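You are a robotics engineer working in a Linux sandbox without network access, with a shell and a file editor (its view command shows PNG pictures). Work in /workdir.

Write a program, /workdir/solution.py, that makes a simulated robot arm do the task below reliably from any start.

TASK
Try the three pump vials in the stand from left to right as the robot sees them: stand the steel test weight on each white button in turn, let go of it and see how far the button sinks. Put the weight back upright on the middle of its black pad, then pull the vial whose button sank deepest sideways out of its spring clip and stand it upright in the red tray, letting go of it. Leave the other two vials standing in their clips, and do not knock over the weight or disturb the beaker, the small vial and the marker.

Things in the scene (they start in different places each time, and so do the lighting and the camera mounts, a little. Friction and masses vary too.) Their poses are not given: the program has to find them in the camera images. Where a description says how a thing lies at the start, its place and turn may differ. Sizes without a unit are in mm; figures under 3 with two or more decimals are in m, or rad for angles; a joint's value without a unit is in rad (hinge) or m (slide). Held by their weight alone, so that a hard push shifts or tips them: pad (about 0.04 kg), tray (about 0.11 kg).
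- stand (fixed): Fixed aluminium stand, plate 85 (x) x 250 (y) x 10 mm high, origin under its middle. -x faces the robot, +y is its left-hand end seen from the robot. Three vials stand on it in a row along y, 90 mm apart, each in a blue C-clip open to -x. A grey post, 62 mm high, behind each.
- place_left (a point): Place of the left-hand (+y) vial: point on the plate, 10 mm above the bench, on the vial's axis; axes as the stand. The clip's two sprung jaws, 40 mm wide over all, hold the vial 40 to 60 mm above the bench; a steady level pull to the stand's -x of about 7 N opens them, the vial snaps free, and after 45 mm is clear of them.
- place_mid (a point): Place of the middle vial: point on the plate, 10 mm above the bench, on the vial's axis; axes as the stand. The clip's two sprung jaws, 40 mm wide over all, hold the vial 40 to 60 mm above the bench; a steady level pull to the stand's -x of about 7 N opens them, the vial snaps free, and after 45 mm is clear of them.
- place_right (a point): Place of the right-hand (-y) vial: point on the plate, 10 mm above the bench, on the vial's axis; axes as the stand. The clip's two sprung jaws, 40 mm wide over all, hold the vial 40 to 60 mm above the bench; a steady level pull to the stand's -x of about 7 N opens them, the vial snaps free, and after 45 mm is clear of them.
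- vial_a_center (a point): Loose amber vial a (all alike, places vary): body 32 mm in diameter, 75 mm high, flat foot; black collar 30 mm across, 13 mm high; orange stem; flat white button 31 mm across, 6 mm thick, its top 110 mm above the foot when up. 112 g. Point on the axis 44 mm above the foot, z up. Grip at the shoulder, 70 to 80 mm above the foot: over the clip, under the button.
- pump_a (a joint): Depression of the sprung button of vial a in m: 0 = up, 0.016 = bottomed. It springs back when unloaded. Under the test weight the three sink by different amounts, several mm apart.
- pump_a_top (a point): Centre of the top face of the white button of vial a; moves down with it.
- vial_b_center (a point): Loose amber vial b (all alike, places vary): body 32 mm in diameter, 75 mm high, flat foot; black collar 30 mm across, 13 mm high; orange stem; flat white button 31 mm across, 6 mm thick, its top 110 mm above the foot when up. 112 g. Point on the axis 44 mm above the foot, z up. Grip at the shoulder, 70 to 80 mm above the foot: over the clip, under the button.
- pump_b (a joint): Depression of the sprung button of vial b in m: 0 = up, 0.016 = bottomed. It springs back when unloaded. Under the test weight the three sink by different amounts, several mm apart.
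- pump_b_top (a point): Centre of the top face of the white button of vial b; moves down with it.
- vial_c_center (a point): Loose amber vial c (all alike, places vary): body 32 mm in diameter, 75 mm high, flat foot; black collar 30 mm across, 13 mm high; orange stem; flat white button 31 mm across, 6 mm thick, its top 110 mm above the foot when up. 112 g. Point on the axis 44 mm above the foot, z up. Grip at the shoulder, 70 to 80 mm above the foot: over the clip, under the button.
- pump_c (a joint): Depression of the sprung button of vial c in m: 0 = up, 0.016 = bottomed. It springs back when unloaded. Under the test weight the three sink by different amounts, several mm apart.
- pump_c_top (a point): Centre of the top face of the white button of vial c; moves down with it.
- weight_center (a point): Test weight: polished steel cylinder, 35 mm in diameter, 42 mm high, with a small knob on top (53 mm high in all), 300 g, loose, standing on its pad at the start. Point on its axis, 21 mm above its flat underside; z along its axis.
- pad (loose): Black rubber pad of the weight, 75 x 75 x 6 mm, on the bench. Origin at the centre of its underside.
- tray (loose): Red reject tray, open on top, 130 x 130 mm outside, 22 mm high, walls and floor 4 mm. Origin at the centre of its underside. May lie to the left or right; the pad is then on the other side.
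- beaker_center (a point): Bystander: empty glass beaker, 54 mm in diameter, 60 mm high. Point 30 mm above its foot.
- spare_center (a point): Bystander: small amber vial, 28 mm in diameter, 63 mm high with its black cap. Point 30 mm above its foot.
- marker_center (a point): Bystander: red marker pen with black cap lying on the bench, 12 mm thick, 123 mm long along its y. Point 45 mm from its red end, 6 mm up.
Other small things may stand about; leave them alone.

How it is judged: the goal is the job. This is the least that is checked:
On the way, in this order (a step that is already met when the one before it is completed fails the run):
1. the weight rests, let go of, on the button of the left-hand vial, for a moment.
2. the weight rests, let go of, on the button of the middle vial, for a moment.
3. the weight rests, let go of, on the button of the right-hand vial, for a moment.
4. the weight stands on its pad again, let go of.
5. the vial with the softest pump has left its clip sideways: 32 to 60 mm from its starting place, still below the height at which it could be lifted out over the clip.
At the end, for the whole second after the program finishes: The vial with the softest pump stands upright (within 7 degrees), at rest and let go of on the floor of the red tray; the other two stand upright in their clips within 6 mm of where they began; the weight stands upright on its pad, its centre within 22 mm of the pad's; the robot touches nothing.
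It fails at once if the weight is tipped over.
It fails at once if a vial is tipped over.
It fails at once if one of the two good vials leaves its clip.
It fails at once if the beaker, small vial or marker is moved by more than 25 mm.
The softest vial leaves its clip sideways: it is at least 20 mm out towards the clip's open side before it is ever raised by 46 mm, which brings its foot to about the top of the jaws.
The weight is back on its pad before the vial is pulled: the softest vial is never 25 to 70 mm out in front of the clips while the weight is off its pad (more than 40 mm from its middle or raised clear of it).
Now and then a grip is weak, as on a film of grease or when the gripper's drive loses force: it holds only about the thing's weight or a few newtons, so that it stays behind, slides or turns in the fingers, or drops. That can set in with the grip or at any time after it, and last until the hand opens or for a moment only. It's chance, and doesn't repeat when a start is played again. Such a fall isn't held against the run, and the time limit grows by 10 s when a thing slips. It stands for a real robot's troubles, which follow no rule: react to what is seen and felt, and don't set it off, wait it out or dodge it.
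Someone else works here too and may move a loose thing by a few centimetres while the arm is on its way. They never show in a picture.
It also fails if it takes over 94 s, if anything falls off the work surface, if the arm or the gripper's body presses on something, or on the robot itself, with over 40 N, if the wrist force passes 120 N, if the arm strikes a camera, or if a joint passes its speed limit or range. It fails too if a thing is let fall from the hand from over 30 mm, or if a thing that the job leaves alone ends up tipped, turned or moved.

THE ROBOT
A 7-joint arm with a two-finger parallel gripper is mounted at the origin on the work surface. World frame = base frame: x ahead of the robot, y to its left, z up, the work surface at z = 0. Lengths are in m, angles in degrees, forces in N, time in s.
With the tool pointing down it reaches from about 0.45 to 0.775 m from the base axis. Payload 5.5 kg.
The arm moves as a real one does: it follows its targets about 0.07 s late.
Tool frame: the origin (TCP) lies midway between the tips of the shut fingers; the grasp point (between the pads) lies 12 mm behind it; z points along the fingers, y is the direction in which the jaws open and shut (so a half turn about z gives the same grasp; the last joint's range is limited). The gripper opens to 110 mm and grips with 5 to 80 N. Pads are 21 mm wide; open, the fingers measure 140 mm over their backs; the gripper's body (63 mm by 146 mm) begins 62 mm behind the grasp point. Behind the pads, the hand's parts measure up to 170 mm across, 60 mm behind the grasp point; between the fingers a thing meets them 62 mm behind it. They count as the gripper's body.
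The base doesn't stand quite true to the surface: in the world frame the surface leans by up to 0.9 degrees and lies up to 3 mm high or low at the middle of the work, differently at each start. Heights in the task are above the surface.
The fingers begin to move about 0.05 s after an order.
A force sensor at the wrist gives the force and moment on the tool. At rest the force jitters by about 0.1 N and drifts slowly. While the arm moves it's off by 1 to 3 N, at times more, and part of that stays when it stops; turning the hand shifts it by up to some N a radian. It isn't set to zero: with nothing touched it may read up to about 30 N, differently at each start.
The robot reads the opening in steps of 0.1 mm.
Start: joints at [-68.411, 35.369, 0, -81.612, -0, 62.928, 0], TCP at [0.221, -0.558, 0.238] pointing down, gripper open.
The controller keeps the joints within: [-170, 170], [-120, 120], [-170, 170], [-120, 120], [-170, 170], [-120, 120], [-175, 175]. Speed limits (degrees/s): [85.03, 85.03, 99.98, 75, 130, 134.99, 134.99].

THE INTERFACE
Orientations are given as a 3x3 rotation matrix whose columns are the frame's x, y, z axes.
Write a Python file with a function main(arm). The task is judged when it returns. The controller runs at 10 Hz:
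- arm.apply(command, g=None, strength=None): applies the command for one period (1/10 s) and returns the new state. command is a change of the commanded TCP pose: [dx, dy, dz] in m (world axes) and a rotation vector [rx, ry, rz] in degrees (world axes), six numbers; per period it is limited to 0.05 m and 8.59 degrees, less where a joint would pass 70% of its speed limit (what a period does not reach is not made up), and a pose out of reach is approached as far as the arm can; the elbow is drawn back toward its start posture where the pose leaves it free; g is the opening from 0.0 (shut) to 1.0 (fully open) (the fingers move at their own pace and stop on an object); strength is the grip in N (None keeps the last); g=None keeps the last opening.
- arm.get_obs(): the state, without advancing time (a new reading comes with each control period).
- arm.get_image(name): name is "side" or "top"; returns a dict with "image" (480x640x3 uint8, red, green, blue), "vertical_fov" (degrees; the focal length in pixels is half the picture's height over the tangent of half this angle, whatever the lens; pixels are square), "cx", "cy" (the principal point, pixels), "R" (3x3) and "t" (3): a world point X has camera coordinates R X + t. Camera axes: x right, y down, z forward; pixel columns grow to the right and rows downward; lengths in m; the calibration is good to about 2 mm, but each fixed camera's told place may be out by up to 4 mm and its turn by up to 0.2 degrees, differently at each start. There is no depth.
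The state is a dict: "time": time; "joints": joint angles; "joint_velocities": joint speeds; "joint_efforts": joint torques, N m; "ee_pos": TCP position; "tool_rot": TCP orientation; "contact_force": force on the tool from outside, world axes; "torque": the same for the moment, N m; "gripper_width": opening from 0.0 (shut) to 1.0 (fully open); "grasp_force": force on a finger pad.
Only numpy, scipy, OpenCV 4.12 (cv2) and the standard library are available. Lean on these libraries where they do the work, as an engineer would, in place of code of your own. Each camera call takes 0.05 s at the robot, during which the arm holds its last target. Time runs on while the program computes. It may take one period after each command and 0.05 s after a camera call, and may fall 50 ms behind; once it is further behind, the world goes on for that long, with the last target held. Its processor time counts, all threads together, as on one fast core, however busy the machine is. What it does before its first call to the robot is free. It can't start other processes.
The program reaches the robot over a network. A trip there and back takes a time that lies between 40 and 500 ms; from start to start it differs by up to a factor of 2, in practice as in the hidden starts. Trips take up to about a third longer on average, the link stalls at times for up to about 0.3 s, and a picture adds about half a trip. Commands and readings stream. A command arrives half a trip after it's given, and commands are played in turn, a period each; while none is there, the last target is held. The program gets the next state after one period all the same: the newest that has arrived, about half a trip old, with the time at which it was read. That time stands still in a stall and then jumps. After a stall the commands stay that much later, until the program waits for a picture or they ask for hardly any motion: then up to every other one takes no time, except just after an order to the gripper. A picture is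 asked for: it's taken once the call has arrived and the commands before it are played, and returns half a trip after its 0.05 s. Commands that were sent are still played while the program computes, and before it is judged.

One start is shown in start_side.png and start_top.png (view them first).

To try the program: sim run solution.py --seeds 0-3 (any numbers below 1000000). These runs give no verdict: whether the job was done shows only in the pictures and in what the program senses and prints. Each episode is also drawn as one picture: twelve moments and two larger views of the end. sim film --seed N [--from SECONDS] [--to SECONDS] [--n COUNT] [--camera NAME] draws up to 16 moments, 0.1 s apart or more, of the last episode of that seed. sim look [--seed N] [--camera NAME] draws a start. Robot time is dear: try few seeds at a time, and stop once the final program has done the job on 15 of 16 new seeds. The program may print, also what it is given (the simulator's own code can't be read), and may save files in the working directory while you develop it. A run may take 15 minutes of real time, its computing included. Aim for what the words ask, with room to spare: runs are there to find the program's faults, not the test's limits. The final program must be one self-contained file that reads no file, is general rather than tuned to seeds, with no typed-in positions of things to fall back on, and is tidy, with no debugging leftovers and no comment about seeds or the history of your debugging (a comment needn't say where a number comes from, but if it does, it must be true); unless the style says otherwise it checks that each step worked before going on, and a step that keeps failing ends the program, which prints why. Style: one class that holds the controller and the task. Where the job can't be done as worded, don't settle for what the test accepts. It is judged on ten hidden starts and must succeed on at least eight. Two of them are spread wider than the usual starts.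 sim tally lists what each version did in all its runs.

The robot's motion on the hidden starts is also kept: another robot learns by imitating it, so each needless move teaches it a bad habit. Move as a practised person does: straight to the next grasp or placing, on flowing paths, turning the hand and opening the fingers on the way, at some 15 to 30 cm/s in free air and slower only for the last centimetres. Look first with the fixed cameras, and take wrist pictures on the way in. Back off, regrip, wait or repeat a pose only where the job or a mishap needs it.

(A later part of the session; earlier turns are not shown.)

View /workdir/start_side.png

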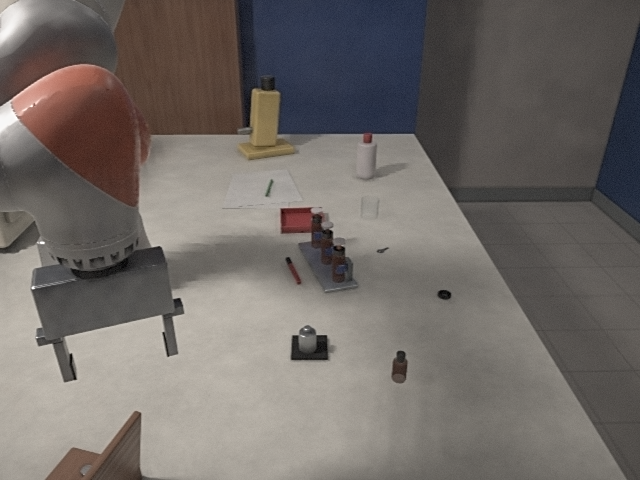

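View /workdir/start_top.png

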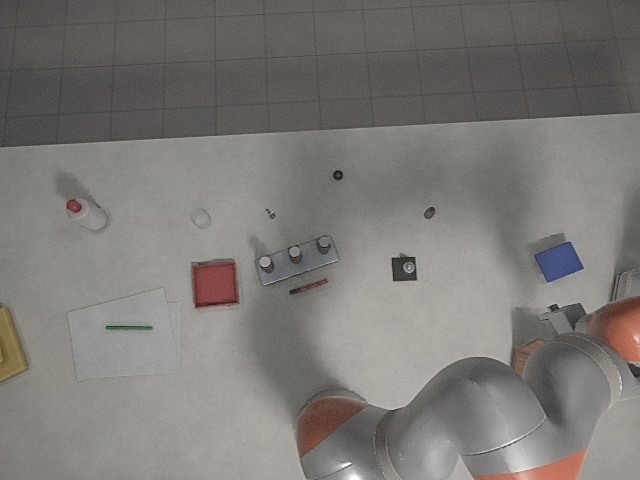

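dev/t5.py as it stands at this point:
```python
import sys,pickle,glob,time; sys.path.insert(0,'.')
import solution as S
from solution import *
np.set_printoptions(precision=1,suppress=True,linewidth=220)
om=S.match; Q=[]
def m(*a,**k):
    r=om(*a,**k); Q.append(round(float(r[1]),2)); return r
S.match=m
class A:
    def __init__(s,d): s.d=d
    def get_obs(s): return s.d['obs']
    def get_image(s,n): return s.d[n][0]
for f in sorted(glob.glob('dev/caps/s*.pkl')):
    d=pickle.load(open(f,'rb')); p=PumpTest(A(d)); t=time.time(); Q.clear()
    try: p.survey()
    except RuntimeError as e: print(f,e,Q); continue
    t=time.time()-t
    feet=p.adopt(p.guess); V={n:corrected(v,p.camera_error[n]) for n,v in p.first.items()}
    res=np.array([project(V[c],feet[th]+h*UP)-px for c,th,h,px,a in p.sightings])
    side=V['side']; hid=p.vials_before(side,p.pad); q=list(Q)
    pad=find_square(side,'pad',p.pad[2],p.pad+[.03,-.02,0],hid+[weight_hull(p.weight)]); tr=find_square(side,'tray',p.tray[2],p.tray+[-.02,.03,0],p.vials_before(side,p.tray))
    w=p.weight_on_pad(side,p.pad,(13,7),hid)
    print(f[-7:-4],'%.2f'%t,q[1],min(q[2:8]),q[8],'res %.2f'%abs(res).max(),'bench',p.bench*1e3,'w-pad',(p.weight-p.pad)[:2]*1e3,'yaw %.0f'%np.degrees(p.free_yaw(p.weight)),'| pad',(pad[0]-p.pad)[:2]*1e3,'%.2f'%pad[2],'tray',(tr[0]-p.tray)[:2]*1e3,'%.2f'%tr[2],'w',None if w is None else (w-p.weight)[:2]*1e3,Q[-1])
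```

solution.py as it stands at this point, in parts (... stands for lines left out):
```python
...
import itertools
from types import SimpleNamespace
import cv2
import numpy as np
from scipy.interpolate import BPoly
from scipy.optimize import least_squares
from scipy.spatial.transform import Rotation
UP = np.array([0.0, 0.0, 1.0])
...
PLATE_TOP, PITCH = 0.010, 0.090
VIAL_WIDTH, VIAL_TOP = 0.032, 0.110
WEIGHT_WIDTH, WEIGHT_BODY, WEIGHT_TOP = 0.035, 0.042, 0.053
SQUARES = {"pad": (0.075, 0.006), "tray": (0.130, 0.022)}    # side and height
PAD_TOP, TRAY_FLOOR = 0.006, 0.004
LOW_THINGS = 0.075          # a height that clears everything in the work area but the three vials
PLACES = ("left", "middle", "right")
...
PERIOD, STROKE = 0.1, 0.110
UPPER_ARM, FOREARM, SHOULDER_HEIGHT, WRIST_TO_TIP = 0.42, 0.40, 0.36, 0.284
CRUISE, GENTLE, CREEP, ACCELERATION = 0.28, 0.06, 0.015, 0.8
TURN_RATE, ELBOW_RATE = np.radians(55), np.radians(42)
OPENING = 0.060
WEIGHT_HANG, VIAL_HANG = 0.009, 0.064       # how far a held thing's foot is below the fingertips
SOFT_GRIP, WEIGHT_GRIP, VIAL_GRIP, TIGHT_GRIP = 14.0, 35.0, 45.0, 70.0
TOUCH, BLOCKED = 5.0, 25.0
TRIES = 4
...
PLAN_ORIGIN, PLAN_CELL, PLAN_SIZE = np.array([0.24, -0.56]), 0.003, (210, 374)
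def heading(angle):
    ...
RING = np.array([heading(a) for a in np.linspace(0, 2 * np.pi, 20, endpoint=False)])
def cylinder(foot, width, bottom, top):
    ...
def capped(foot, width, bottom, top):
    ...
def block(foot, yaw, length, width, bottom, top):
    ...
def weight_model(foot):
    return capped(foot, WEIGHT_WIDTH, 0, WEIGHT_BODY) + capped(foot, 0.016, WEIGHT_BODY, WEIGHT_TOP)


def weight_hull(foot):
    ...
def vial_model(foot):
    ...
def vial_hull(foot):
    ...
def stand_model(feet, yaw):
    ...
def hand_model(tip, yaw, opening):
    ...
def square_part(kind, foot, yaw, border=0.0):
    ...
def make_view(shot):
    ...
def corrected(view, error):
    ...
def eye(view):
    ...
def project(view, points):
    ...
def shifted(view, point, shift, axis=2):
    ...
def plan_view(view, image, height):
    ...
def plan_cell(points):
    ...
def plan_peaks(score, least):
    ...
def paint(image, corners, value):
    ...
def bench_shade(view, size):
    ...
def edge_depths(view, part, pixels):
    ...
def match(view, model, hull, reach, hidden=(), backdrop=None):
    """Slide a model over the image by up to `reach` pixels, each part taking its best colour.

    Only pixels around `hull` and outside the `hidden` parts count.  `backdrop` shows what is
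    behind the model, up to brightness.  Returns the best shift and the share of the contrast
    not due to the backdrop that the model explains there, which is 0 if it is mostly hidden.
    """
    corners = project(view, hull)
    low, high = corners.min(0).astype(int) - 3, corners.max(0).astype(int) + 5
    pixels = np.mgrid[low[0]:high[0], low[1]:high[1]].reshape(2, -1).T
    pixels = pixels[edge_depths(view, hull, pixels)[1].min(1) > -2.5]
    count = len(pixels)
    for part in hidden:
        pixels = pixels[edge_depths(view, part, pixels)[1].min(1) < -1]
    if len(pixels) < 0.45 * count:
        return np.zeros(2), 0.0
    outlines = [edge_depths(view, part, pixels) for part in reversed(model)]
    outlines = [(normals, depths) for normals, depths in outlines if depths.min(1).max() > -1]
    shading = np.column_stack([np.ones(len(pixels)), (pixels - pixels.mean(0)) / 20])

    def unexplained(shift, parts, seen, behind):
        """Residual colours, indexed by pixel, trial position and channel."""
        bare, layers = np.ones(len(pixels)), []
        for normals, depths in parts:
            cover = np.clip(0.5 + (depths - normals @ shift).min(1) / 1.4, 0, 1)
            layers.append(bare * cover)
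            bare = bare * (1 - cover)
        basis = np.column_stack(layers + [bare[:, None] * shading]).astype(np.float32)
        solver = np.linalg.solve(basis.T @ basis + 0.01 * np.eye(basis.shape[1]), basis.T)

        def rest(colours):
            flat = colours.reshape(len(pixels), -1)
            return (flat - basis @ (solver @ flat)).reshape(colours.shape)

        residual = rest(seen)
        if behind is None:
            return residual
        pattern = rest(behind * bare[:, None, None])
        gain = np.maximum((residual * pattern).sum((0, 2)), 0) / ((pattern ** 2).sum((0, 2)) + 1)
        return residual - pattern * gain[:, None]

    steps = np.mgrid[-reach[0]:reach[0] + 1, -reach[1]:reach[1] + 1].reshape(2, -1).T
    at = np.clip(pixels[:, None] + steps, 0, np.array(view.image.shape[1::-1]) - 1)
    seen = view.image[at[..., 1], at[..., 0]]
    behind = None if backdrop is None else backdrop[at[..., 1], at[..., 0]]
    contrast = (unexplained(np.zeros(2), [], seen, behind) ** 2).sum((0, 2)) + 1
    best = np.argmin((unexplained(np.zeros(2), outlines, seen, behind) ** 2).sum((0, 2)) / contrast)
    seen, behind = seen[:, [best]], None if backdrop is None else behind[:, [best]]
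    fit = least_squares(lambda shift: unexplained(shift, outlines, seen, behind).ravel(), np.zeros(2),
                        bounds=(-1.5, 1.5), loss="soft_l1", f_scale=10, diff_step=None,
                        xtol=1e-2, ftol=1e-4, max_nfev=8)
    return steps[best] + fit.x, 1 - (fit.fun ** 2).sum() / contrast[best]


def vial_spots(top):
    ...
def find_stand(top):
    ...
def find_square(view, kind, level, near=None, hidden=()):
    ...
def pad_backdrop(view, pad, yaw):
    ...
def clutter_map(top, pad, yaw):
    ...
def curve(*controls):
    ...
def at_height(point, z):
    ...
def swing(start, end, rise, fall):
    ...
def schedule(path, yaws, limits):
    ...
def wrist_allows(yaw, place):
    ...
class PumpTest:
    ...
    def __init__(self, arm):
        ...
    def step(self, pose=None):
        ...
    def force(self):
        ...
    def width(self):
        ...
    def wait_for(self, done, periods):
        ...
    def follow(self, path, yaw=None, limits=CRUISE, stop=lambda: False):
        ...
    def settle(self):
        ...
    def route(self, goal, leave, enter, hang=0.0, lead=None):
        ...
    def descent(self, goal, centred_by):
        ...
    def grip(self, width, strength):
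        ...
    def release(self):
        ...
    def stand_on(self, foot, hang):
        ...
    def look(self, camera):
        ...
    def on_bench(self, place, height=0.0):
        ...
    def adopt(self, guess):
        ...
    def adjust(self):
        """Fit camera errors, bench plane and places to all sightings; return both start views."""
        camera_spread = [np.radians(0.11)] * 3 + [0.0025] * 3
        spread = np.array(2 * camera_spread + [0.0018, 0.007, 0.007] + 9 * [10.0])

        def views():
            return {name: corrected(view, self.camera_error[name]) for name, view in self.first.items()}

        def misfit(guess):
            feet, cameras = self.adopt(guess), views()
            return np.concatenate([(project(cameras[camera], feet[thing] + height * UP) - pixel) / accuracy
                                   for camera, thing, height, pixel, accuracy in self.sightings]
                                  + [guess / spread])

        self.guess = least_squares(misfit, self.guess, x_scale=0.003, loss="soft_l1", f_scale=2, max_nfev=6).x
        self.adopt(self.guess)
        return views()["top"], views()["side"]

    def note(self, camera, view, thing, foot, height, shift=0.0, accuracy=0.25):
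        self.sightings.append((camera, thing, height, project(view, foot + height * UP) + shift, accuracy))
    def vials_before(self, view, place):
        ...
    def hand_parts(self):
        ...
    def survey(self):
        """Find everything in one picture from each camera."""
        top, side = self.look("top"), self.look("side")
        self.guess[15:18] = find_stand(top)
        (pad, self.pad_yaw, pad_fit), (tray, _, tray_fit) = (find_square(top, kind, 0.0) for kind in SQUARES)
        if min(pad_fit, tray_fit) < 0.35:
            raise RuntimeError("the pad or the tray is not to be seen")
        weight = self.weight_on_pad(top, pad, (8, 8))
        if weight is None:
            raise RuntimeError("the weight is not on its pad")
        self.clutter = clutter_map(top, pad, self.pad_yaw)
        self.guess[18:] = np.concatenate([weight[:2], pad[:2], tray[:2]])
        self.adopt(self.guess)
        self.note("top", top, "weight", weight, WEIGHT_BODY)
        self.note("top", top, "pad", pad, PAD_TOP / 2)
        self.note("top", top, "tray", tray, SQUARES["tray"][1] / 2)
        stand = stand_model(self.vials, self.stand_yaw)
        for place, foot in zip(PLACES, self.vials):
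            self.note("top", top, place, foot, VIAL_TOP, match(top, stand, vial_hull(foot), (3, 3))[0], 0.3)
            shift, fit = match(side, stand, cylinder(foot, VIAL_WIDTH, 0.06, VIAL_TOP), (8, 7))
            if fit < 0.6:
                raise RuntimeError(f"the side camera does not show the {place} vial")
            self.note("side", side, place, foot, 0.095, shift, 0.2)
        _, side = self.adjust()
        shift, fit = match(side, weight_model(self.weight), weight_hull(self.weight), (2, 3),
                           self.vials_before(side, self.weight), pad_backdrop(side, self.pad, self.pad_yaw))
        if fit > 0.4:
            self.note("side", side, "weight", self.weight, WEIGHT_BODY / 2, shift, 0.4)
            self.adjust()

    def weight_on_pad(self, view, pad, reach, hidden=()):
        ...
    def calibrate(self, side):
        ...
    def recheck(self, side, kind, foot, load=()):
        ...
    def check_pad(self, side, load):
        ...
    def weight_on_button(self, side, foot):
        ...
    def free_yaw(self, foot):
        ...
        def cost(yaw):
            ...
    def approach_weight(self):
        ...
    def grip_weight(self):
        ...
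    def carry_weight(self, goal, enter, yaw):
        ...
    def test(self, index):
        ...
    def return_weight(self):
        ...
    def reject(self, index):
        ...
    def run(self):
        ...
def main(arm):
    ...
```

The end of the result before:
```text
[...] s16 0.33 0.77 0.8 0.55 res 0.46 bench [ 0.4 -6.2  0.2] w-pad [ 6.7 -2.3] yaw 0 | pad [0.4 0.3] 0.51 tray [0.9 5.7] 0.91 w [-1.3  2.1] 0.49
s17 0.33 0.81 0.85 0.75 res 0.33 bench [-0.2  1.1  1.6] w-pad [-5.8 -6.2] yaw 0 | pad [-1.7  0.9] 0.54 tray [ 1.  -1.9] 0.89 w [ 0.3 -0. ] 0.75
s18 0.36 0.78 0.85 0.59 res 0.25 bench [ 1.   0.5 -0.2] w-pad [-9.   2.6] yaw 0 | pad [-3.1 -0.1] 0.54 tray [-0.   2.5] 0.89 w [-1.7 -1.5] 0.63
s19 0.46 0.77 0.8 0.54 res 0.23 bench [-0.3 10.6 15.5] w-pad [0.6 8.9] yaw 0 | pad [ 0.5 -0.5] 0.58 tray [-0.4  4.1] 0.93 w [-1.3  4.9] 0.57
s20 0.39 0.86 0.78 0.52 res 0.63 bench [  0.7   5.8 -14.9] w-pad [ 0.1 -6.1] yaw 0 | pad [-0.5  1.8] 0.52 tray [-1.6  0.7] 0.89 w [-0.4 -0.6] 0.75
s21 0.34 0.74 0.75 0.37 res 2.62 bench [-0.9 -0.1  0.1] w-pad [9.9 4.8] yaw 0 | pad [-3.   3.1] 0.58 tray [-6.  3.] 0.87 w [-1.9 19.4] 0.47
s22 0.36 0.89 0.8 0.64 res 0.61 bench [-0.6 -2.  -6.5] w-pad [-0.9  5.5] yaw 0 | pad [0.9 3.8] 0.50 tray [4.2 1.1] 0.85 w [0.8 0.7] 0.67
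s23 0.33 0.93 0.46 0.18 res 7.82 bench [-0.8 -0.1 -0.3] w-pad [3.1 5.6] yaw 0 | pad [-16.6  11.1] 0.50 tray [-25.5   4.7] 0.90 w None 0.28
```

```bash
cd /workdir; python3 - <<'E'
s=open('solution.py').read()
s=s.replace('x_scale=0.003, loss="soft_l1", f_scale=2, max_nfev=6).x','method="lm", xtol=1e-4, ftol=1e-4).x')
s=s.replace('loss="soft_l1", f_scale=10, diff_step=None,','loss="soft_l1", f_scale=10,')
s=s.replace('''        stand = stand_model(self.vials, self.stand_yaw)
        for place, foot in zip(PLACES, self.vials):
            self.note("top", top, place, foot, VIAL_TOP, match(top, stand, vial_hull(foot), (3, 3))[0], 0.3)
            shift, fit = match(side, stand, cylinder(foot, VIAL_WIDTH, 0.06, VIAL_TOP), (8, 7))
            if fit < 0.6:
                raise RuntimeError(f"the side camera does not show the {place} vial")
            self.note("side", side, place, foot, 0.095, shift, 0.2)
        _, side = self.adjust()
''','''        stand = stand_model(self.vials, self.stand_yaw)
        for place, foot in zip(PLACES, self.vials):
            self.note("top", top, place, foot, VIAL_TOP, match(top, stand, vial_hull(foot), (3, 3))[0], 0.35)
        _, side = self.adjust()
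        heads = [cylinder(foot, VIAL_WIDTH, 0.06, VIAL_TOP) for foot in self.vials]
        stand = stand_model(self.vials, self.stand_yaw)
        shift, fit = match(side, stand, np.vstack(heads), (8, 7))
        if fit < 0.5:
            raise RuntimeError("the side camera does not show the vials")
        side.K = side.K + np.outer([*shift, 0], UP)
        for place, foot, head in zip(PLACES, self.vials, heads):
            self.note("side", side, place, foot, 0.095, match(side, stand, head, (2, 1))[0], 0.15)
        _, side = self.adjust()
''')
s=s.replace('''    return capped(foot, WEIGHT_WIDTH, 0, WEIGHT_BODY) + capped(foot, 0.016, WEIGHT_BODY, WEIGHT_TOP)''','''    """Body in bands, as the polish shades it from foot to top, and knob."""
    return [cylinder(foot, WEIGHT_WIDTH, 0, 0.012), cylinder(foot, WEIGHT_WIDTH, 0.012, 0.026),
            *capped(foot, WEIGHT_WIDTH, 0.026, WEIGHT_BODY), *capped(foot, 0.016, WEIGHT_BODY, WEIGHT_TOP)]''')
open('solution.py','w').write(s)
t=open('dev/t5.py').read()
t=t.replace("min(q[2:8]),q[8]","min(q[2:9]),q[9]")
t+='''
    im=cv2.resize(np.clip(side.image*1.3,0,255).astype('u1'),None,fx=6,fy=6,interpolation=cv2.INTER_CUBIC)
    for part in weight_model(p.weight)[3:]+[cylinder(p.weight,.035,0,.042),square_part('pad',p.pad,p.pad_yaw)]:
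        for c in cv2.convexHull(((project(side,part)+.5)*6).astype(np.int32))[:,0]: cv2.circle(im,tuple(c),1,(0,255,0),-1)
    u=(project(side,p.weight+.015*UP)*6).astype(int); T.append(im[u[1]-150:u[1]+150,u[0]-160:u[0]+160])
cv2.imwrite('dev/v.png',np.vstack([np.hstack(T[i:i+6]) for i in range(0,24,6)])[:,:,::-1])
'''
t=t.replace("class A:","T=[]\nclass A:")
open('dev/t5.py','w').write(t)
E
OMP_NUM_THREADS=1 python3 dev/t5.py
```

View /workdir/dev/v.png

```text
s00 0.48 0.65 0.8 0.5 res 0.40 bench [-0.2 -5.9  6. ] w-pad [15.9  4.4] yaw 0 | pad [0.9 2.1] 0.66 tray [-0.8  5. ] 0.90 w [-0.9 -2.2] 0.58
s01 0.41 0.77 0.81 0.81 res 0.36 bench [-1.8  0.2 -3.5] w-pad [ 0.3 -3.3] yaw 0 | pad [-1.1  2. ] 0.57 tray [-1.2 12.5] 0.91 w [ 0.9 -2.3] 0.78
s02 0.43 0.84 0.78 0.72 res 0.09 bench [ 0.1 -0.1  0.4] w-pad [0.3 5.9] yaw 0 | pad [2.5 3. ] 0.55 tray [-0.6 -0.2] 0.87 w [0.2 0.4] 0.73
s03 0.43 0.83 0.61 0.45 res 0.64 bench [-0.1  0.4 -0.5] w-pad [1.  6.1] yaw 0 | pad [-1.3 -2.1] 0.65 tray [2.5 1.4] 0.85 w [-0.7 -0.5] 0.5
s04 0.49 0.87 0.81 0.6 res 0.71 bench [ 0.2 -2.7 -8.6] w-pad [-3.  11.4] yaw 0 | pad [-1.9  1.1] 0.58 tray [-4.6  4.2] 0.90 w [-0.5 -3.7] 0.65
s05 0.46 0.7 0.81 0.72 res 0.35 bench [0.1 0.1 0.5] w-pad [-5.  12.2] yaw 0 | pad [-0.8  5.8] 0.60 tray [-1.1 -3.1] 0.89 w [0.8 0.2] 0.7
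s06 0.44 0.75 0.84 0.79 res 0.39 bench [ 0.3 -5.2  2.9] w-pad [-11.4   5.3] yaw 0 | pad [1.8 1.1] 0.57 tray [-0.7  3.8] 0.90 w [2.5 1.5] 0.73
s07 0.58 0.77 0.61 0.63 res 0.57 bench [-0.1  5.5  9.9] w-pad [ 7.  -0.1] yaw 0 | pad [-0.1  4.1] 0.57 tray [1.1 0.4] 0.88 w [-0.7 -0.6] 0.61
s08 0.49 0.87 0.82 0.82 res 0.45 bench [-1.1 -6.6 -3.1] w-pad [-0.  -3.2] yaw 0 | pad [-0.2  0.2] 0.47 tray [0.1 3.5] 0.90 w [ 0.1 -2.7] 0.8
s09 0.48 0.82 0.75 0.65 res 0.32 bench [ -0.2   0.1 -10. ] w-pad [ 3.4 -0.5] yaw 0 | pad [-2.  -3.8] 0.56 tray [-0.   5.2] 0.57 w [0.4 0.3] 0.64
s10 0.41 0.77 0.83 0.74 res 0.29 bench [ 0.6 -4.6  4.1] w-pad [-0.4  2.9] yaw 0 | pad [-2.9  9.1] 0.41 tray [-0.7  2.8] 0.77 w [-2.9  3.8] 0.81
s11 0.49 0.9 0.8 0.45 res 0.68 bench [-0.7 -0.7 -6.3] w-pad [-0.2  8.2] yaw 0 | pad [-1.4  1.5] 0.53 tray [-0.7  2.9] 0.77 w [-1.2 -2.7] 0.55
s12 0.51 0.89 0.83 0.56 res 0.46 bench [ 0.   7.3 -7. ] w-pad [ 4.6 10.7] yaw 0 | pad [2.5 3.6] 0.63 tray [-3.5  3.3] 0.89 w [ 0.2 -0.1] 0.61
s13 0.45 0.81 0.73 0.0 res 0.35 bench [-0.   0.   0.1] w-pad [-5.4 11.9] yaw 0 | pad [-3.6 -0.2] 0.21 tray [-0.7 -0.3] 0.91 w None 0.0
s14 0.51 0.9 0.65 0.86 res 0.38 bench [ -0.7   0.5 -12.7] w-pad [-9.3  5.6] yaw 0 | pad [0.  5.2] 0.58 tray [ 4.1 -0.5] 0.93 w [1.  1.1] 0.86
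s15 0.44 0.83 0.8 0.8 res 0.48 bench [-1.  -5.8  9.5] w-pad [ 4.4 -5.6] yaw 0 | pad [0.8 2. ] 0.53 tray [0.4 1.7] 0.91 w [ 0.9 -0.9] 0.75
s16 0.49 0.79 0.8 0.69 res 0.33 bench [ 0.1 -5.3 -6.4] w-pad [ 6.7 -2.7] yaw 0 | pad [-0.4  0.9] 0.51 tray [-0.1  3. ] 0.92 w [-1.3  2.3] 0.71
s17 0.41 0.81 0.83 0.85 res 0.46 bench [-0.4 -0.2  0.3] w-pad [-5.7 -6.3] yaw 0 | pad [-1.7  1.1] 0.53 tray [ 1.  -1.6] 0.89 w [0.5 0.4] 0.85
s18 0.44 0.78 0.85 0.69 res 0.03 bench [0.8 0.8 2.6] w-pad [-9.1  2.7] yaw 0 | pad [-3.1 -1.2] 0.55 tray [-0.3  1.6] 0.89 w [-1.6 -1.7] 0.7
s19 0.40 0.76 0.8 0.68 res 0.35 bench [-0.3  4.7  9. ] w-pad [0.3 8.8] yaw 0 | pad [0.3 2.1] 0.58 tray [-0.1 -0.1] 0.93 w [-1.1  4.9] 0.7
s20 0.41 0.87 0.86 0.63 res 0.59 bench [ 0.9 13.2 -6.3] w-pad [ 0.4 -6.1] yaw 0 | pad [ 0.3 -0. ] 0.53 tray [-1.7  5.1] 0.90 w [-0.7 -0.7] 0.76
s21 0.44 0.73 0.75 0.73 res 0.39 bench [ -1.2  -1.4 -12. ] w-pad [9.3 4.2] yaw 0 | pad [0.8 2.2] 0.58 tray [-3.2 13.5] 0.88 w [ 0.6 -1.9] 0.73
s22 0.42 0.87 0.81 0.78 res 0.04 bench [ 0.1  0.1 -0.3] w-pad [-0.3  5.8] yaw 0 | pad [1.2 3. ] 0.50 tray [1.2 5.8] 0.86 w [0.2 0.3] 0.78
s23 0.38 0.93 0.38 0.1 res 0.37 bench [0.1 3.2 9.3] w-pad [3.2 5.8] yaw 0 | pad [18.2 13.8] 0.48 tray [18.3  2.2] 0.88 w None 0.32
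```

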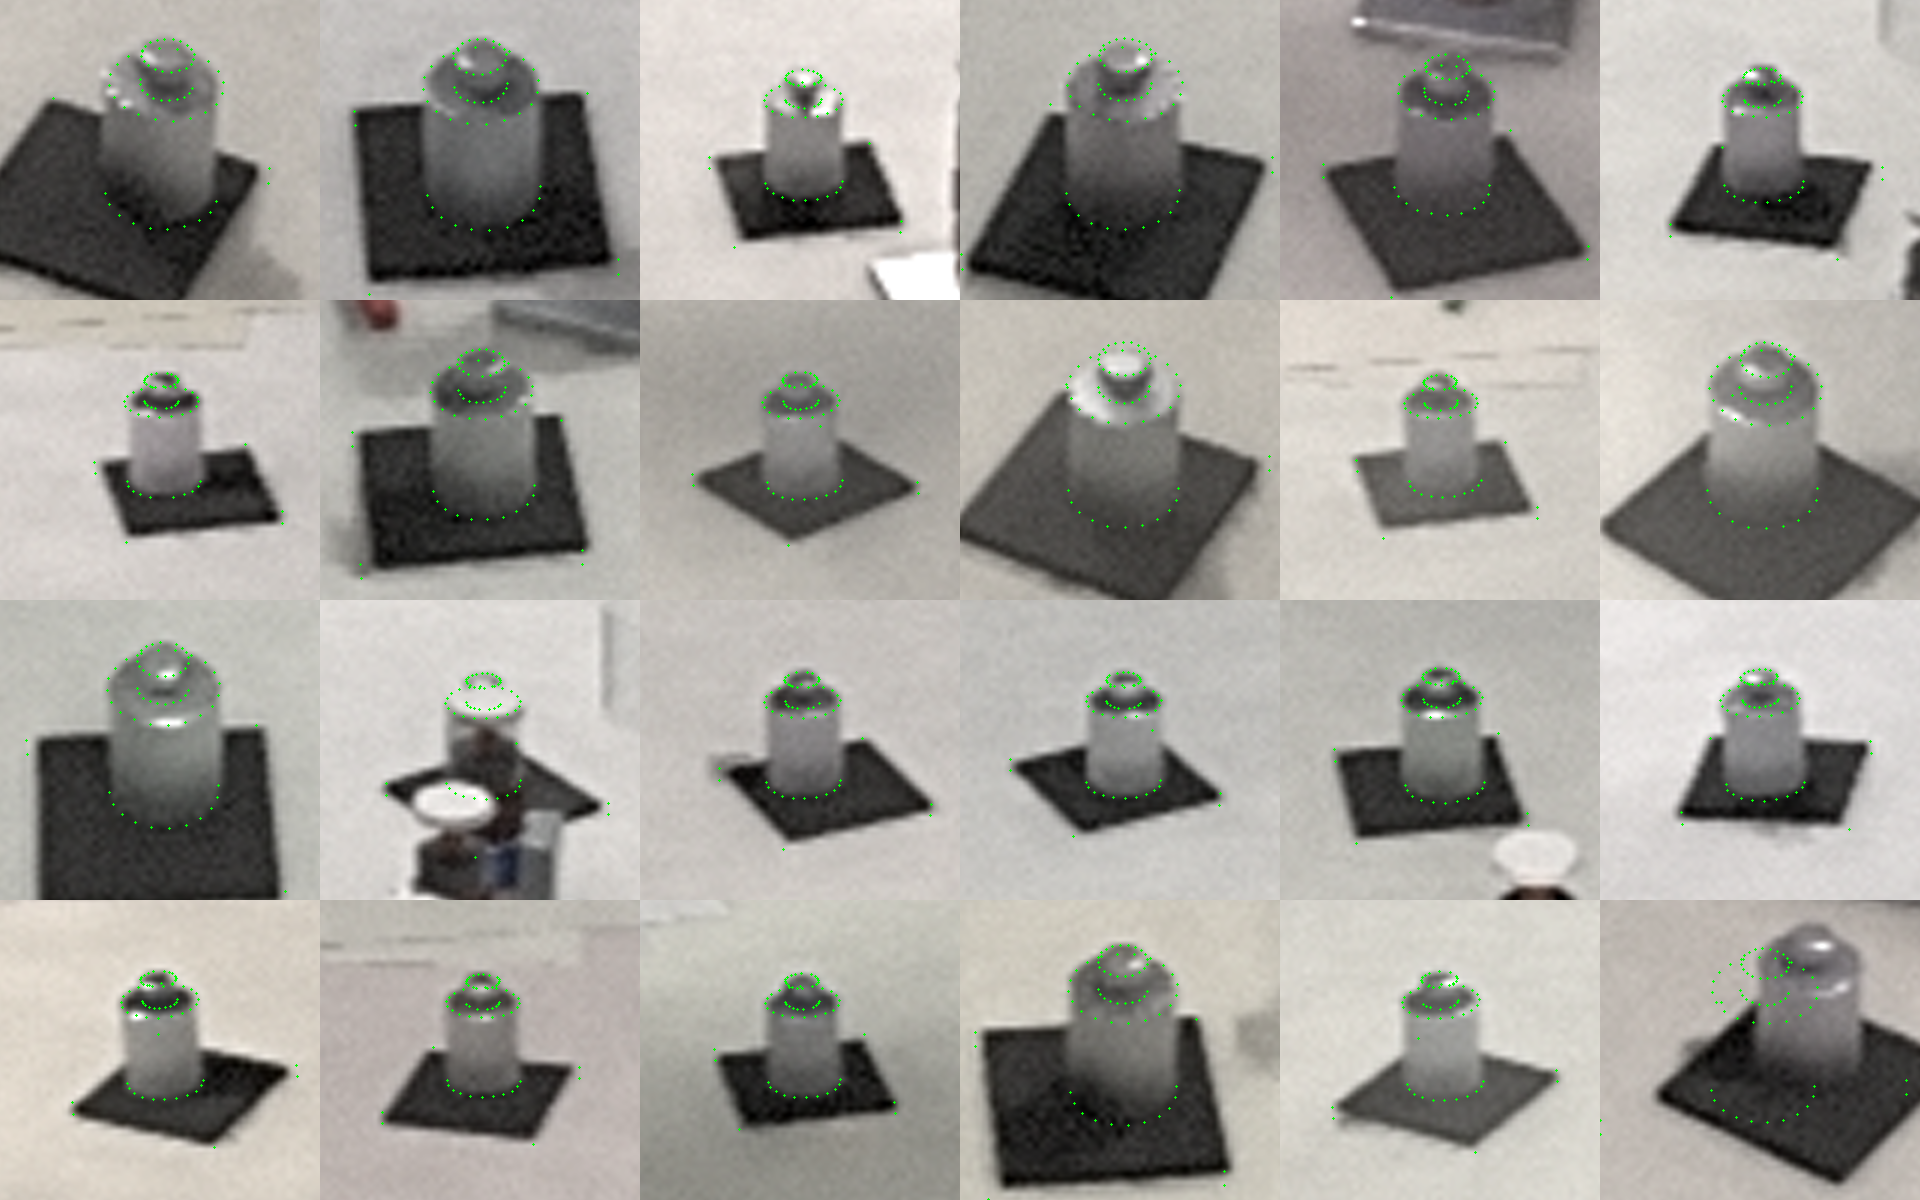

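```bash
cd /workdir; sed -i 's/method="lm", xtol=1e-4, ftol=1e-4).x/x_scale="jac", ftol=1e-3).x/' solution.py; cat > dev/t6.py <<'E'
import sys,pickle,glob,time; sys.path.insert(0,'.')
from solution import *
np.set_printoptions(precision=1,suppress=True,linewidth=220)
for f in sorted(glob.glob('dev/caps/s*.pkl')):
    d=pickle.load(open(f,'rb')); top=make_view(d['top'][0]); x,y,a=find_stand(top)
    feet=[np.array([x,y,.01])+k*PITCH*heading(a+np.pi/2) for k in(1,0,-1)]; st=stand_model(feet,a); out=''
    for mod,lo in((st,0),(st,.07),(st[1:],.07)):
        R=[match(top,mod,cylinder(ft,.032,lo,.11),(3,3)) for ft in feet]
        B=np.array([shifted(top,ft+.11*UP,r[0]) for ft,r in zip(feet,R)]); dd=B[0]-B[2]
        out+=' | %s L%.1f c%.1f a%.1f q%.2f'%((B.mean(0)-feet[1])[:2]*1e3,np.linalg.norm(dd)*1e3,np.linalg.norm(B[1]-B.mean(0))*1e3,np.degrees(np.arctan2(-dd[0],dd[1])-a),min(r[1] for r in R))
    print(f[-7:-4],'%.0f'%np.degrees(a),out)
E
OMP_NUM_THREADS=1 python3 dev/t6.py
```

```text
s00 -31  | [2.9 0.9] L179.8 c0.9 a2.1 q0.85 | [3.  0.9] L179.8 c0.9 a2.1 q0.84 | [2.9 0.9] L179.8 c0.9 a2.1 q0.84
s01 -14  | [0. 0.] L180.0 c0.0 a0.0 q0.81 | [ 2.1 -0.1] L179.0 c2.0 a1.9 q0.78 | [ 2.1 -0.1] L179.0 c2.0 a1.9 q0.75
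s02 12  | [3.3 2.7] L179.9 c0.0 a0.1 q0.78 | [5.3 2.5] L182.1 c2.0 a1.8 q0.78 | [3.3 3.6] L177.3 c0.9 a0.3 q0.76
s03 1  | [3.8 4.9] L183.1 c1.4 a-0.9 q0.61 | [2.9 4.8] L183.0 c0.9 a0.0 q0.75 | [2.8 5.8] L180.2 c0.0 a-0.0 q0.75
s04 -16  | [-0.2  2.9] L180.0 c0.0 a0.0 q0.81 | [-0.3  2.9] L180.0 c0.0 a0.1 q0.80 | [-0.2  2.8] L180.1 c0.1 a0.0 q0.79
s05 -24  | [0.4 3.8] L180.9 c0.9 a2.1 q0.85 | [0.3 3.8] L180.9 c0.9 a2.1 q0.81 | [0.3 3.8] L180.8 c0.8 a2.1 q0.81
s06 -3  | [4.  0.1] L180.3 c1.0 a-0.9 q0.84 | [4.  0.1] L180.4 c1.0 a-0.9 q0.82 | [4.  0.1] L180.4 c1.0 a-0.9 q0.82
s07 -31  | [-2.4  3.6] L177.4 c1.2 a2.9 q0.61 | [2.5 6. ] L186.8 c3.1 a0.3 q0.67 | [2.4 6. ] L186.7 c3.1 a0.3 q0.67
s08 34  | [-3.2 -1.7] L178.6 c0.9 a-2.1 q0.82 | [-1.1 -1.8] L182.3 c2.1 a-0.6 q0.76 | [-1.1 -1.9] L182.3 c2.2 a-0.6 q0.76
s09 -7  | [3.1 2.8] L180.1 c0.0 a-0.0 q0.83 | [4.1 2.7] L179.9 c1.0 a0.9 q0.82 | [4.1 2.7] L180.0 c0.9 a0.9 q0.82
s10 -21  | [3. 0.] L180.1 c0.0 a-0.0 q0.83 | [5.1 0.1] L182.5 c2.0 a-1.8 q0.84 | [5. 0.] L182.4 c2.0 a-1.8 q0.83
s11 -20  | [-3.1 -1.2] L177.2 c1.0 a-0.4 q0.80 | [-1. -0.] L182.5 c2.1 a-1.9 q0.78 | [-1.1 -0.1] L182.6 c2.1 a-1.9 q0.76
s12 18  | [ 1. -0.] L179.0 c1.0 a-0.9 q0.83 | [ 1. -0.] L179.0 c0.9 a-0.9 q0.83 | [ 1.1 -0. ] L179.0 c0.8 a-0.9 q0.82
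s13 -14  | [ 4.9 -0.1] L179.4 c1.0 a0.9 q0.78 | [ 4.9 -0.1] L179.4 c1.0 a0.9 q0.82 | [ 4.8 -0.1] L179.5 c0.9 a0.9 q0.80
s14 5  | [ 1.1 -2.8] L179.9 c1.0 a-0.9 q0.65 | [ 0.1 -2.9] L179.7 c0.0 a-1.9 q0.66 | [ 0.1 -2.9] L179.7 c0.0 a-1.9 q0.61
s15 1  | [ 0.1 -2.9] L180.2 c0.0 a-2.0 q0.80 | [ 1.1 -2.9] L180.5 c1.0 a-3.0 q0.70 | [ 1.1 -2.9] L180.5 c1.0 a-3.0 q0.70
s16 -40  | [ 2.3 -4.7] L180.0 c1.3 a1.2 q0.80 | [ 2.3 -4.7] L180.2 c1.3 a1.2 q0.77 | [ 4.3 -5.5] L182.1 c1.0 a-0.7 q0.74
s17 -1  | [2.  2.9] L180.0 c1.0 a1.0 q0.85 | [2.  2.9] L180.0 c1.0 a1.0 q0.85 | [1.9 2.9] L180.0 c1.0 a1.0 q0.81
s18 -15  | [ 0.  -0.1] L180.0 c0.0 a0.0 q0.85 | [ 0.1 -0.1] L180.0 c0.1 a0.0 q0.83 | [ 0.1 -0.1] L180.1 c0.1 a0.1 q0.84
s19 -28  | [-0.1 -2.9] L180.0 c0.0 a-0.0 q0.80 | [-0.1 -2.9] L180.0 c0.0 a-0.0 q0.79 | [ 2.  -2.9] L182.9 c2.1 a-1.7 q0.80
s20 -13  | [-4.6 -3.3] L183.0 c1.3 a-0.9 q0.86 | [-2.5 -3.7] L182.6 c1.5 a1.0 q0.83 | [-2.5 -3.7] L182.5 c1.5 a1.0 q0.82
s21 -19  | [-0.6  3. ] L178.6 c1.0 a2.9 q0.75 | [1.3 1.7] L181.0 c1.4 a4.9 q0.70 | [0.4 2.9] L179.1 c0.0 a1.9 q0.69
s22 19  | [3.  0.1] L180.1 c0.0 a0.0 q0.81 | [2.9 0.2] L180.2 c0.0 a-0.0 q0.83 | [2.9 0.2] L180.1 c0.1 a0.0 q0.82
s23 -20  | [-2.9 -5.9] L179.9 c0.0 a0.0 q0.46 | [-1.9 -4.9] L179.9 c2.8 a0.0 q0.47 | [-2.9 -5.9] L179.9 c0.0 a0.0 q0.39
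```

```bash
cd /workdir; python3 - <<'E'
s=open('solution.py').read()
s=s.replace("[bare[:, None] * shading]).astype(np.float32)","[bare[:, None] * shading])")
s=s.replace("""        solver = np.linalg.solve(basis.T @ basis + 0.01 * np.eye(basis.shape[1]), basis.T)
""","""        solver = np.linalg.solve(basis.T @ basis + 0.01 * np.eye(basis.shape[1]), basis.T)
        basis, solver = basis.astype(seen.dtype), solver.astype(seen.dtype)
""")
s=s.replace("seen, behind = seen[:, [best]], None","seen, behind = seen[:, [best]].astype(float), None")
open('solution.py','w').write(s)
E
OMP_NUM_THREADS=1 python3 dev/t6.py;OMP_NUM_THREADS=1 python3 dev/t5.py
```

```text
s00 -31  | [3.1 1. ] L180.6 c0.3 a1.7 q0.87 | [2.9 1. ] L180.6 c0.2 a1.7 q0.87 | [2.9 1. ] L180.7 c0.3 a1.7 q0.87
s01 -14  | [1.  0.9] L179.6 c0.2 a0.5 q0.87 | [2.5 0.6] L179.8 c1.8 a2.2 q0.80 | [2.6 0.7] L179.6 c1.8 a2.2 q0.78
s02 12  | [3.5 3.7] L179.8 c0.1 a0.5 q0.83 | [5.  3.3] L182.5 c1.7 a1.8 q0.80 | [3.4 3.8] L180.1 c0.1 a0.4 q0.83
s03 1  | [2.7 4.6] L180.3 c0.7 a-0.4 q0.66 | [2.2 4.7] L180.0 c0.1 a0.2 q0.85 | [2.2 4.7] L180.2 c0.2 a0.2 q0.83
s04 -16  | [-0.4  1.9] L179.7 c0.3 a0.7 q0.87 | [-0.5  2. ] L179.5 c0.2 a0.7 q0.88 | [-0.5  2. ] L179.5 c0.2 a0.7 q0.88
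s05 -24  | [0.5 3.6] L179.7 c0.1 a2.2 q0.88 | [0.3 3.6] L179.5 c0.1 a2.2 q0.86 | [0.3 3.5] L179.6 c0.1 a2.2 q0.86
s06 -3  | [4.3 0. ] L180.5 c0.2 a-0.4 q0.88 | [4.2 0.1] L180.5 c0.2 a-0.3 q0.87 | [4.3 0.1] L180.5 c0.2 a-0.3 q0.87
s07 -31  | [-1.8  4.6] L180.5 c0.3 a2.6 q0.62 | [1.3 5.4] L186.2 c3.3 a0.2 q0.74 | [1.4 5.4] L186.1 c3.3 a0.2 q0.74
s08 34  | [-2.5 -1.7] L179.9 c0.1 a-2.3 q0.84 | [-0.9 -1.8] L182.3 c1.6 a-1.0 q0.79 | [-0.9 -1.8] L182.2 c1.5 a-1.0 q0.79
s09 -7  | [4.1 2.4] L179.5 c0.1 a0.2 q0.88 | [4.  2.6] L179.4 c0.0 a0.3 q0.88 | [4.  2.5] L179.3 c0.0 a0.3 q0.86
s10 -21  | [ 3.8 -0.1] L179.8 c0.2 a-0.4 q0.89 | [ 5.3 -0.1] L181.6 c1.7 a-1.7 q0.85 | [ 5.3 -0.1] L181.4 c1.6 a-1.7 q0.84
s11 -20  | [-3.  -1.1] L179.7 c0.3 a-0.5 q0.82 | [-1.3 -0.7] L182.3 c1.7 a-2.0 q0.79 | [-1.3 -0.7] L182.4 c1.7 a-2.0 q0.77
s12 18  | [ 1.4 -0.1] L180.2 c0.1 a-0.7 q0.84 | [ 1.3 -0.2] L180.1 c0.1 a-0.7 q0.85 | [ 1.4 -0.2] L180.1 c0.1 a-0.7 q0.85
s13 -14  | [4.5 0.5] L179.8 c0.0 a1.2 q0.86 | [4.4 0.6] L179.7 c0.1 a1.2 q0.87 | [4.4 0.6] L179.7 c0.1 a1.2 q0.86
s14 5  | [ 0.3 -2. ] L179.4 c0.4 a-1.4 q0.69 | [ 0.2 -2.5] L179.7 c0.1 a-1.5 q0.69 | [ 0.3 -2.6] L179.7 c0.1 a-1.5 q0.63
s15 1  | [-0.  -3.3] L179.5 c0.3 a-1.3 q0.80 | [ 1.4 -3.4] L180.4 c1.6 a-3.1 q0.71 | [ 1.5 -3.5] L180.5 c1.7 a-3.1 q0.72
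s16 -40  | [ 2.2 -4.4] L179.9 c0.4 a0.5 q0.84 | [ 2.2 -4.4] L179.9 c0.3 a0.5 q0.82 | [ 3.6 -4.8] L182.2 c1.2 a-0.7 q0.75
s17 -1  | [2.6 3.1] L179.9 c0.1 a1.0 q0.88 | [2.5 3.1] L179.6 c0.1 a1.0 q0.88 | [2.6 3.2] L179.5 c0.1 a1.1 q0.86
s18 -15  | [ 0.3 -0.7] L180.3 c0.3 a0.3 q0.87 | [ 0.3 -0.7] L180.3 c0.3 a0.3 q0.86 | [ 0.3 -0.7] L180.3 c0.3 a0.3 q0.85
s19 -28  | [ 0.4 -3.1] L179.6 c0.3 a-0.1 q0.81 | [ 0.2 -3.5] L180.0 c0.3 a-0.1 q0.80 | [ 1.9 -3.2] L183.2 c2.0 a-1.3 q0.82
s20 -13  | [-4.3 -3.7] L180.9 c0.1 a-1.1 q0.90 | [-3.  -4.2] L181.5 c1.6 a0.3 q0.86 | [-3.  -4.2] L181.5 c1.6 a0.3 q0.85
s21 -19  | [-0.3  1.8] L180.3 c0.4 a2.6 q0.76 | [1.3 1.6] L181.2 c1.8 a4.8 q0.70 | [0.2 2.5] L179.9 c0.7 a2.6 q0.71
s22 19  | [3.  0.6] L179.9 c0.2 a0.0 q0.82 | [2.9 1.1] L179.8 c0.3 a0.0 q0.86 | [2.9 1.1] L179.9 c0.4 a0.0 q0.86
s23 -20  | [-2.6 -3.9] L181.8 c0.7 a-0.0 q0.50 | [-2.1 -3.5] L181.7 c1.9 a0.1 q0.51 | [-3.3 -6. ] L179.8 c0.6 a0.2 q0.41
s00 0.58 0.68 0.83 0.59 res 0.18 bench [ 0.   0.5 10.1] w-pad [14.5  5.7] yaw 0 | pad [1.  2.4] 0.66 tray [-0.7  5.1] 0.90 w [-0.  -0.5] 0.6
s01 0.54 0.79 0.87 0.82 res 0.30 bench [-1.8 -0.6 -1.8] w-pad [ 1.3 -3.4] yaw 0 | pad [-0.5  2.2] 0.56 tray [-0.7  9.7] 0.91 w [-0.1 -0.4] 0.8
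s02 0.49 0.84 0.83 0.73 res 0.28 bench [-0.  -1.6  3.2] w-pad [0.  5.3] yaw 0 | pad [2.5 2.9] 0.56 tray [-0.6 -0.2] 0.88 w [0.2 1.2] 0.72
s03 0.48 0.86 0.66 0.48 res 0.24 bench [-0.7  2.9 -1.8] w-pad [1.2 6.5] yaw 0 | pad [-0.3 -0.5] 0.64 tray [2.6 1.8] 0.86 w [ 0.1 -0.4] 0.52
s04 0.53 0.87 0.87 0.68 res 0.22 bench [ 0.2 -0.7 -2.2] w-pad [-3.  11.7] yaw 0 | pad [-1.1  1.9] 0.57 tray [-3.9  4.9] 0.90 w [ 0.4 -0.2] 0.68
s05 0.47 0.73 0.84 0.77 res 0.29 bench [-0.3  0.6  8.8] w-pad [-4.2 11.2] yaw 0 | pad [-0.4  3.8] 0.61 tray [-1.1  1.3] 0.90 w [-0.2  1.2] 0.77
s06 0.45 0.76 0.88 0.79 res 0.28 bench [ 0.3 -4.2  0.4] w-pad [-10.4   5.3] yaw 0 | pad [2.  4.2] 0.56 tray [-0.3  0.9] 0.90 w [0.7 1.6] 0.77
s07 0.55 0.75 0.62 0.62 res 0.30 bench [0.3 5.  9.5] w-pad [ 7.8 -0. ] yaw 0 | pad [0.6 3.4] 0.57 tray [1.7 3.4] 0.89 w [ 0.  -0.5] 0.62
s08 0.55 0.89 0.84 0.87 res 0.28 bench [-0.9 -4.9 -1.3] w-pad [ 0.  -4.1] yaw 0 | pad [0.8 0.7] 0.47 tray [1.1 3.7] 0.90 w [-0.1  1.7] 0.85
s09 0.46 0.81 0.76 0.72 res 0.21 bench [-0.  -0.8 -2.6] w-pad [4.  0.1] yaw 0 | pad [-1.8 -1.5] 0.56 tray [1.2 2. ] 0.57 w [0.1 0.4] 0.71
s10 0.51 0.85 0.89 0.75 res 0.23 bench [ 0.4 -7.6  4.6] w-pad [-1.3  1.5] yaw 0 | pad [-2.8  8.5] 0.41 tray [-0.7  2. ] 0.78 w [-0.6  1.3] 0.88
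s11 0.52 0.9 0.82 0.55 res 0.28 bench [-0.2 -0.1 -2.6] w-pad [-0.8  8.9] yaw 0 | pad [-0.8  3.9] 0.53 tray [-3.4  3.2] 0.77 w [ 0.  -0.9] 0.62
s12 0.50 0.91 0.84 0.54 res 0.25 bench [ 0.2  9.  -5.8] w-pad [ 5.2 10.2] yaw 0 | pad [2.8 3.3] 0.62 tray [-3.   0.2] 0.89 w [ 0.4 -0.4] 0.64
s13 0.38 0.85 0.73 0.0 res 0.18 bench [0.1 0.3 1.7] w-pad [-4.7 11. ] yaw 0 | pad [-3.6 -0.1] 0.21 tray [-1.  -0.2] 0.91 w None 0.0
s14 0.51 0.91 0.69 0.77 res 0.34 bench [-0.7  2.5 -6.4] w-pad [-9.8  5.2] yaw 0 | pad [-0.1  3.6] 0.58 tray [3.6 3.9] 0.92 w [ 0.1 -1.3] 0.81
s15 0.42 0.87 0.8 0.81 res 0.53 bench [-1.2 -8.3  4.9] w-pad [ 5.  -6.2] yaw 0 | pad [0.3 1.6] 0.52 tray [ 0.  -1.3] 0.91 w [0.3 3.3] 0.78
s16 0.54 0.8 0.84 0.66 res 0.21 bench [ 0.4 -1.7 -3.8] w-pad [ 7.  -3.1] yaw 0 | pad [-0.3  1.6] 0.52 tray [-0.5  4.2] 0.92 w [-0.5 -0.5] 0.67
s17 0.44 0.83 0.87 0.85 res 0.08 bench [-0.3  1.8  4.2] w-pad [-5.6 -7.1] yaw 0 | pad [-1.4  1.2] 0.53 tray [ 1.3 -1.4] 0.89 w [ 0.1 -0.5] 0.85
s18 0.46 0.8 0.87 0.69 res 0.29 bench [1.2 7.6 1.3] w-pad [-9.5  3.5] yaw 0 | pad [-3.1 -1. ] 0.55 tray [-3.2  1.7] 0.88 w [-0.3 -1.8] 0.75
s19 0.49 0.78 0.81 0.69 res 0.23 bench [-0.4  5.5  9.4] w-pad [0.9 9.7] yaw 0 | pad [0.5 2.1] 0.59 tray [-0.3  0.1] 0.93 w [-0.2 -0. ] 0.71
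s20 0.45 0.87 0.89 0.7 res 0.51 bench [ 0.5 10.9 -9.3] w-pad [ 0.7 -5.6] yaw 0 | pad [ 0.  -0.6] 0.53 tray [1.1 4.9] 0.89 w [ 0.3 -3.2] 0.82
s21 0.50 0.77 0.76 0.77 res 0.26 bench [-0.8  0.3 -6.3] w-pad [8.8 5.1] yaw 0 | pad [0.  4.5] 0.58 tray [-3.3 10.3] 0.88 w [-0.3 -0.8] 0.73
s22 0.52 0.89 0.82 0.82 res 0.21 bench [-0.2  0.3 -4.2] w-pad [-0.9  5. ] yaw 0 | pad [0.9 4.9] 0.49 tray [1.2 2. ] 0.86 w [-0.4  0.9] 0.82
s23 0.55 0.93 0.38 0.13 res 0.67 bench [0.3 3.  9.4] w-pad [3.2 5.4] yaw 0 | pad [18.6 13.2] 0.47 tray [18.9  5.1] 0.89 w None 0.38
```

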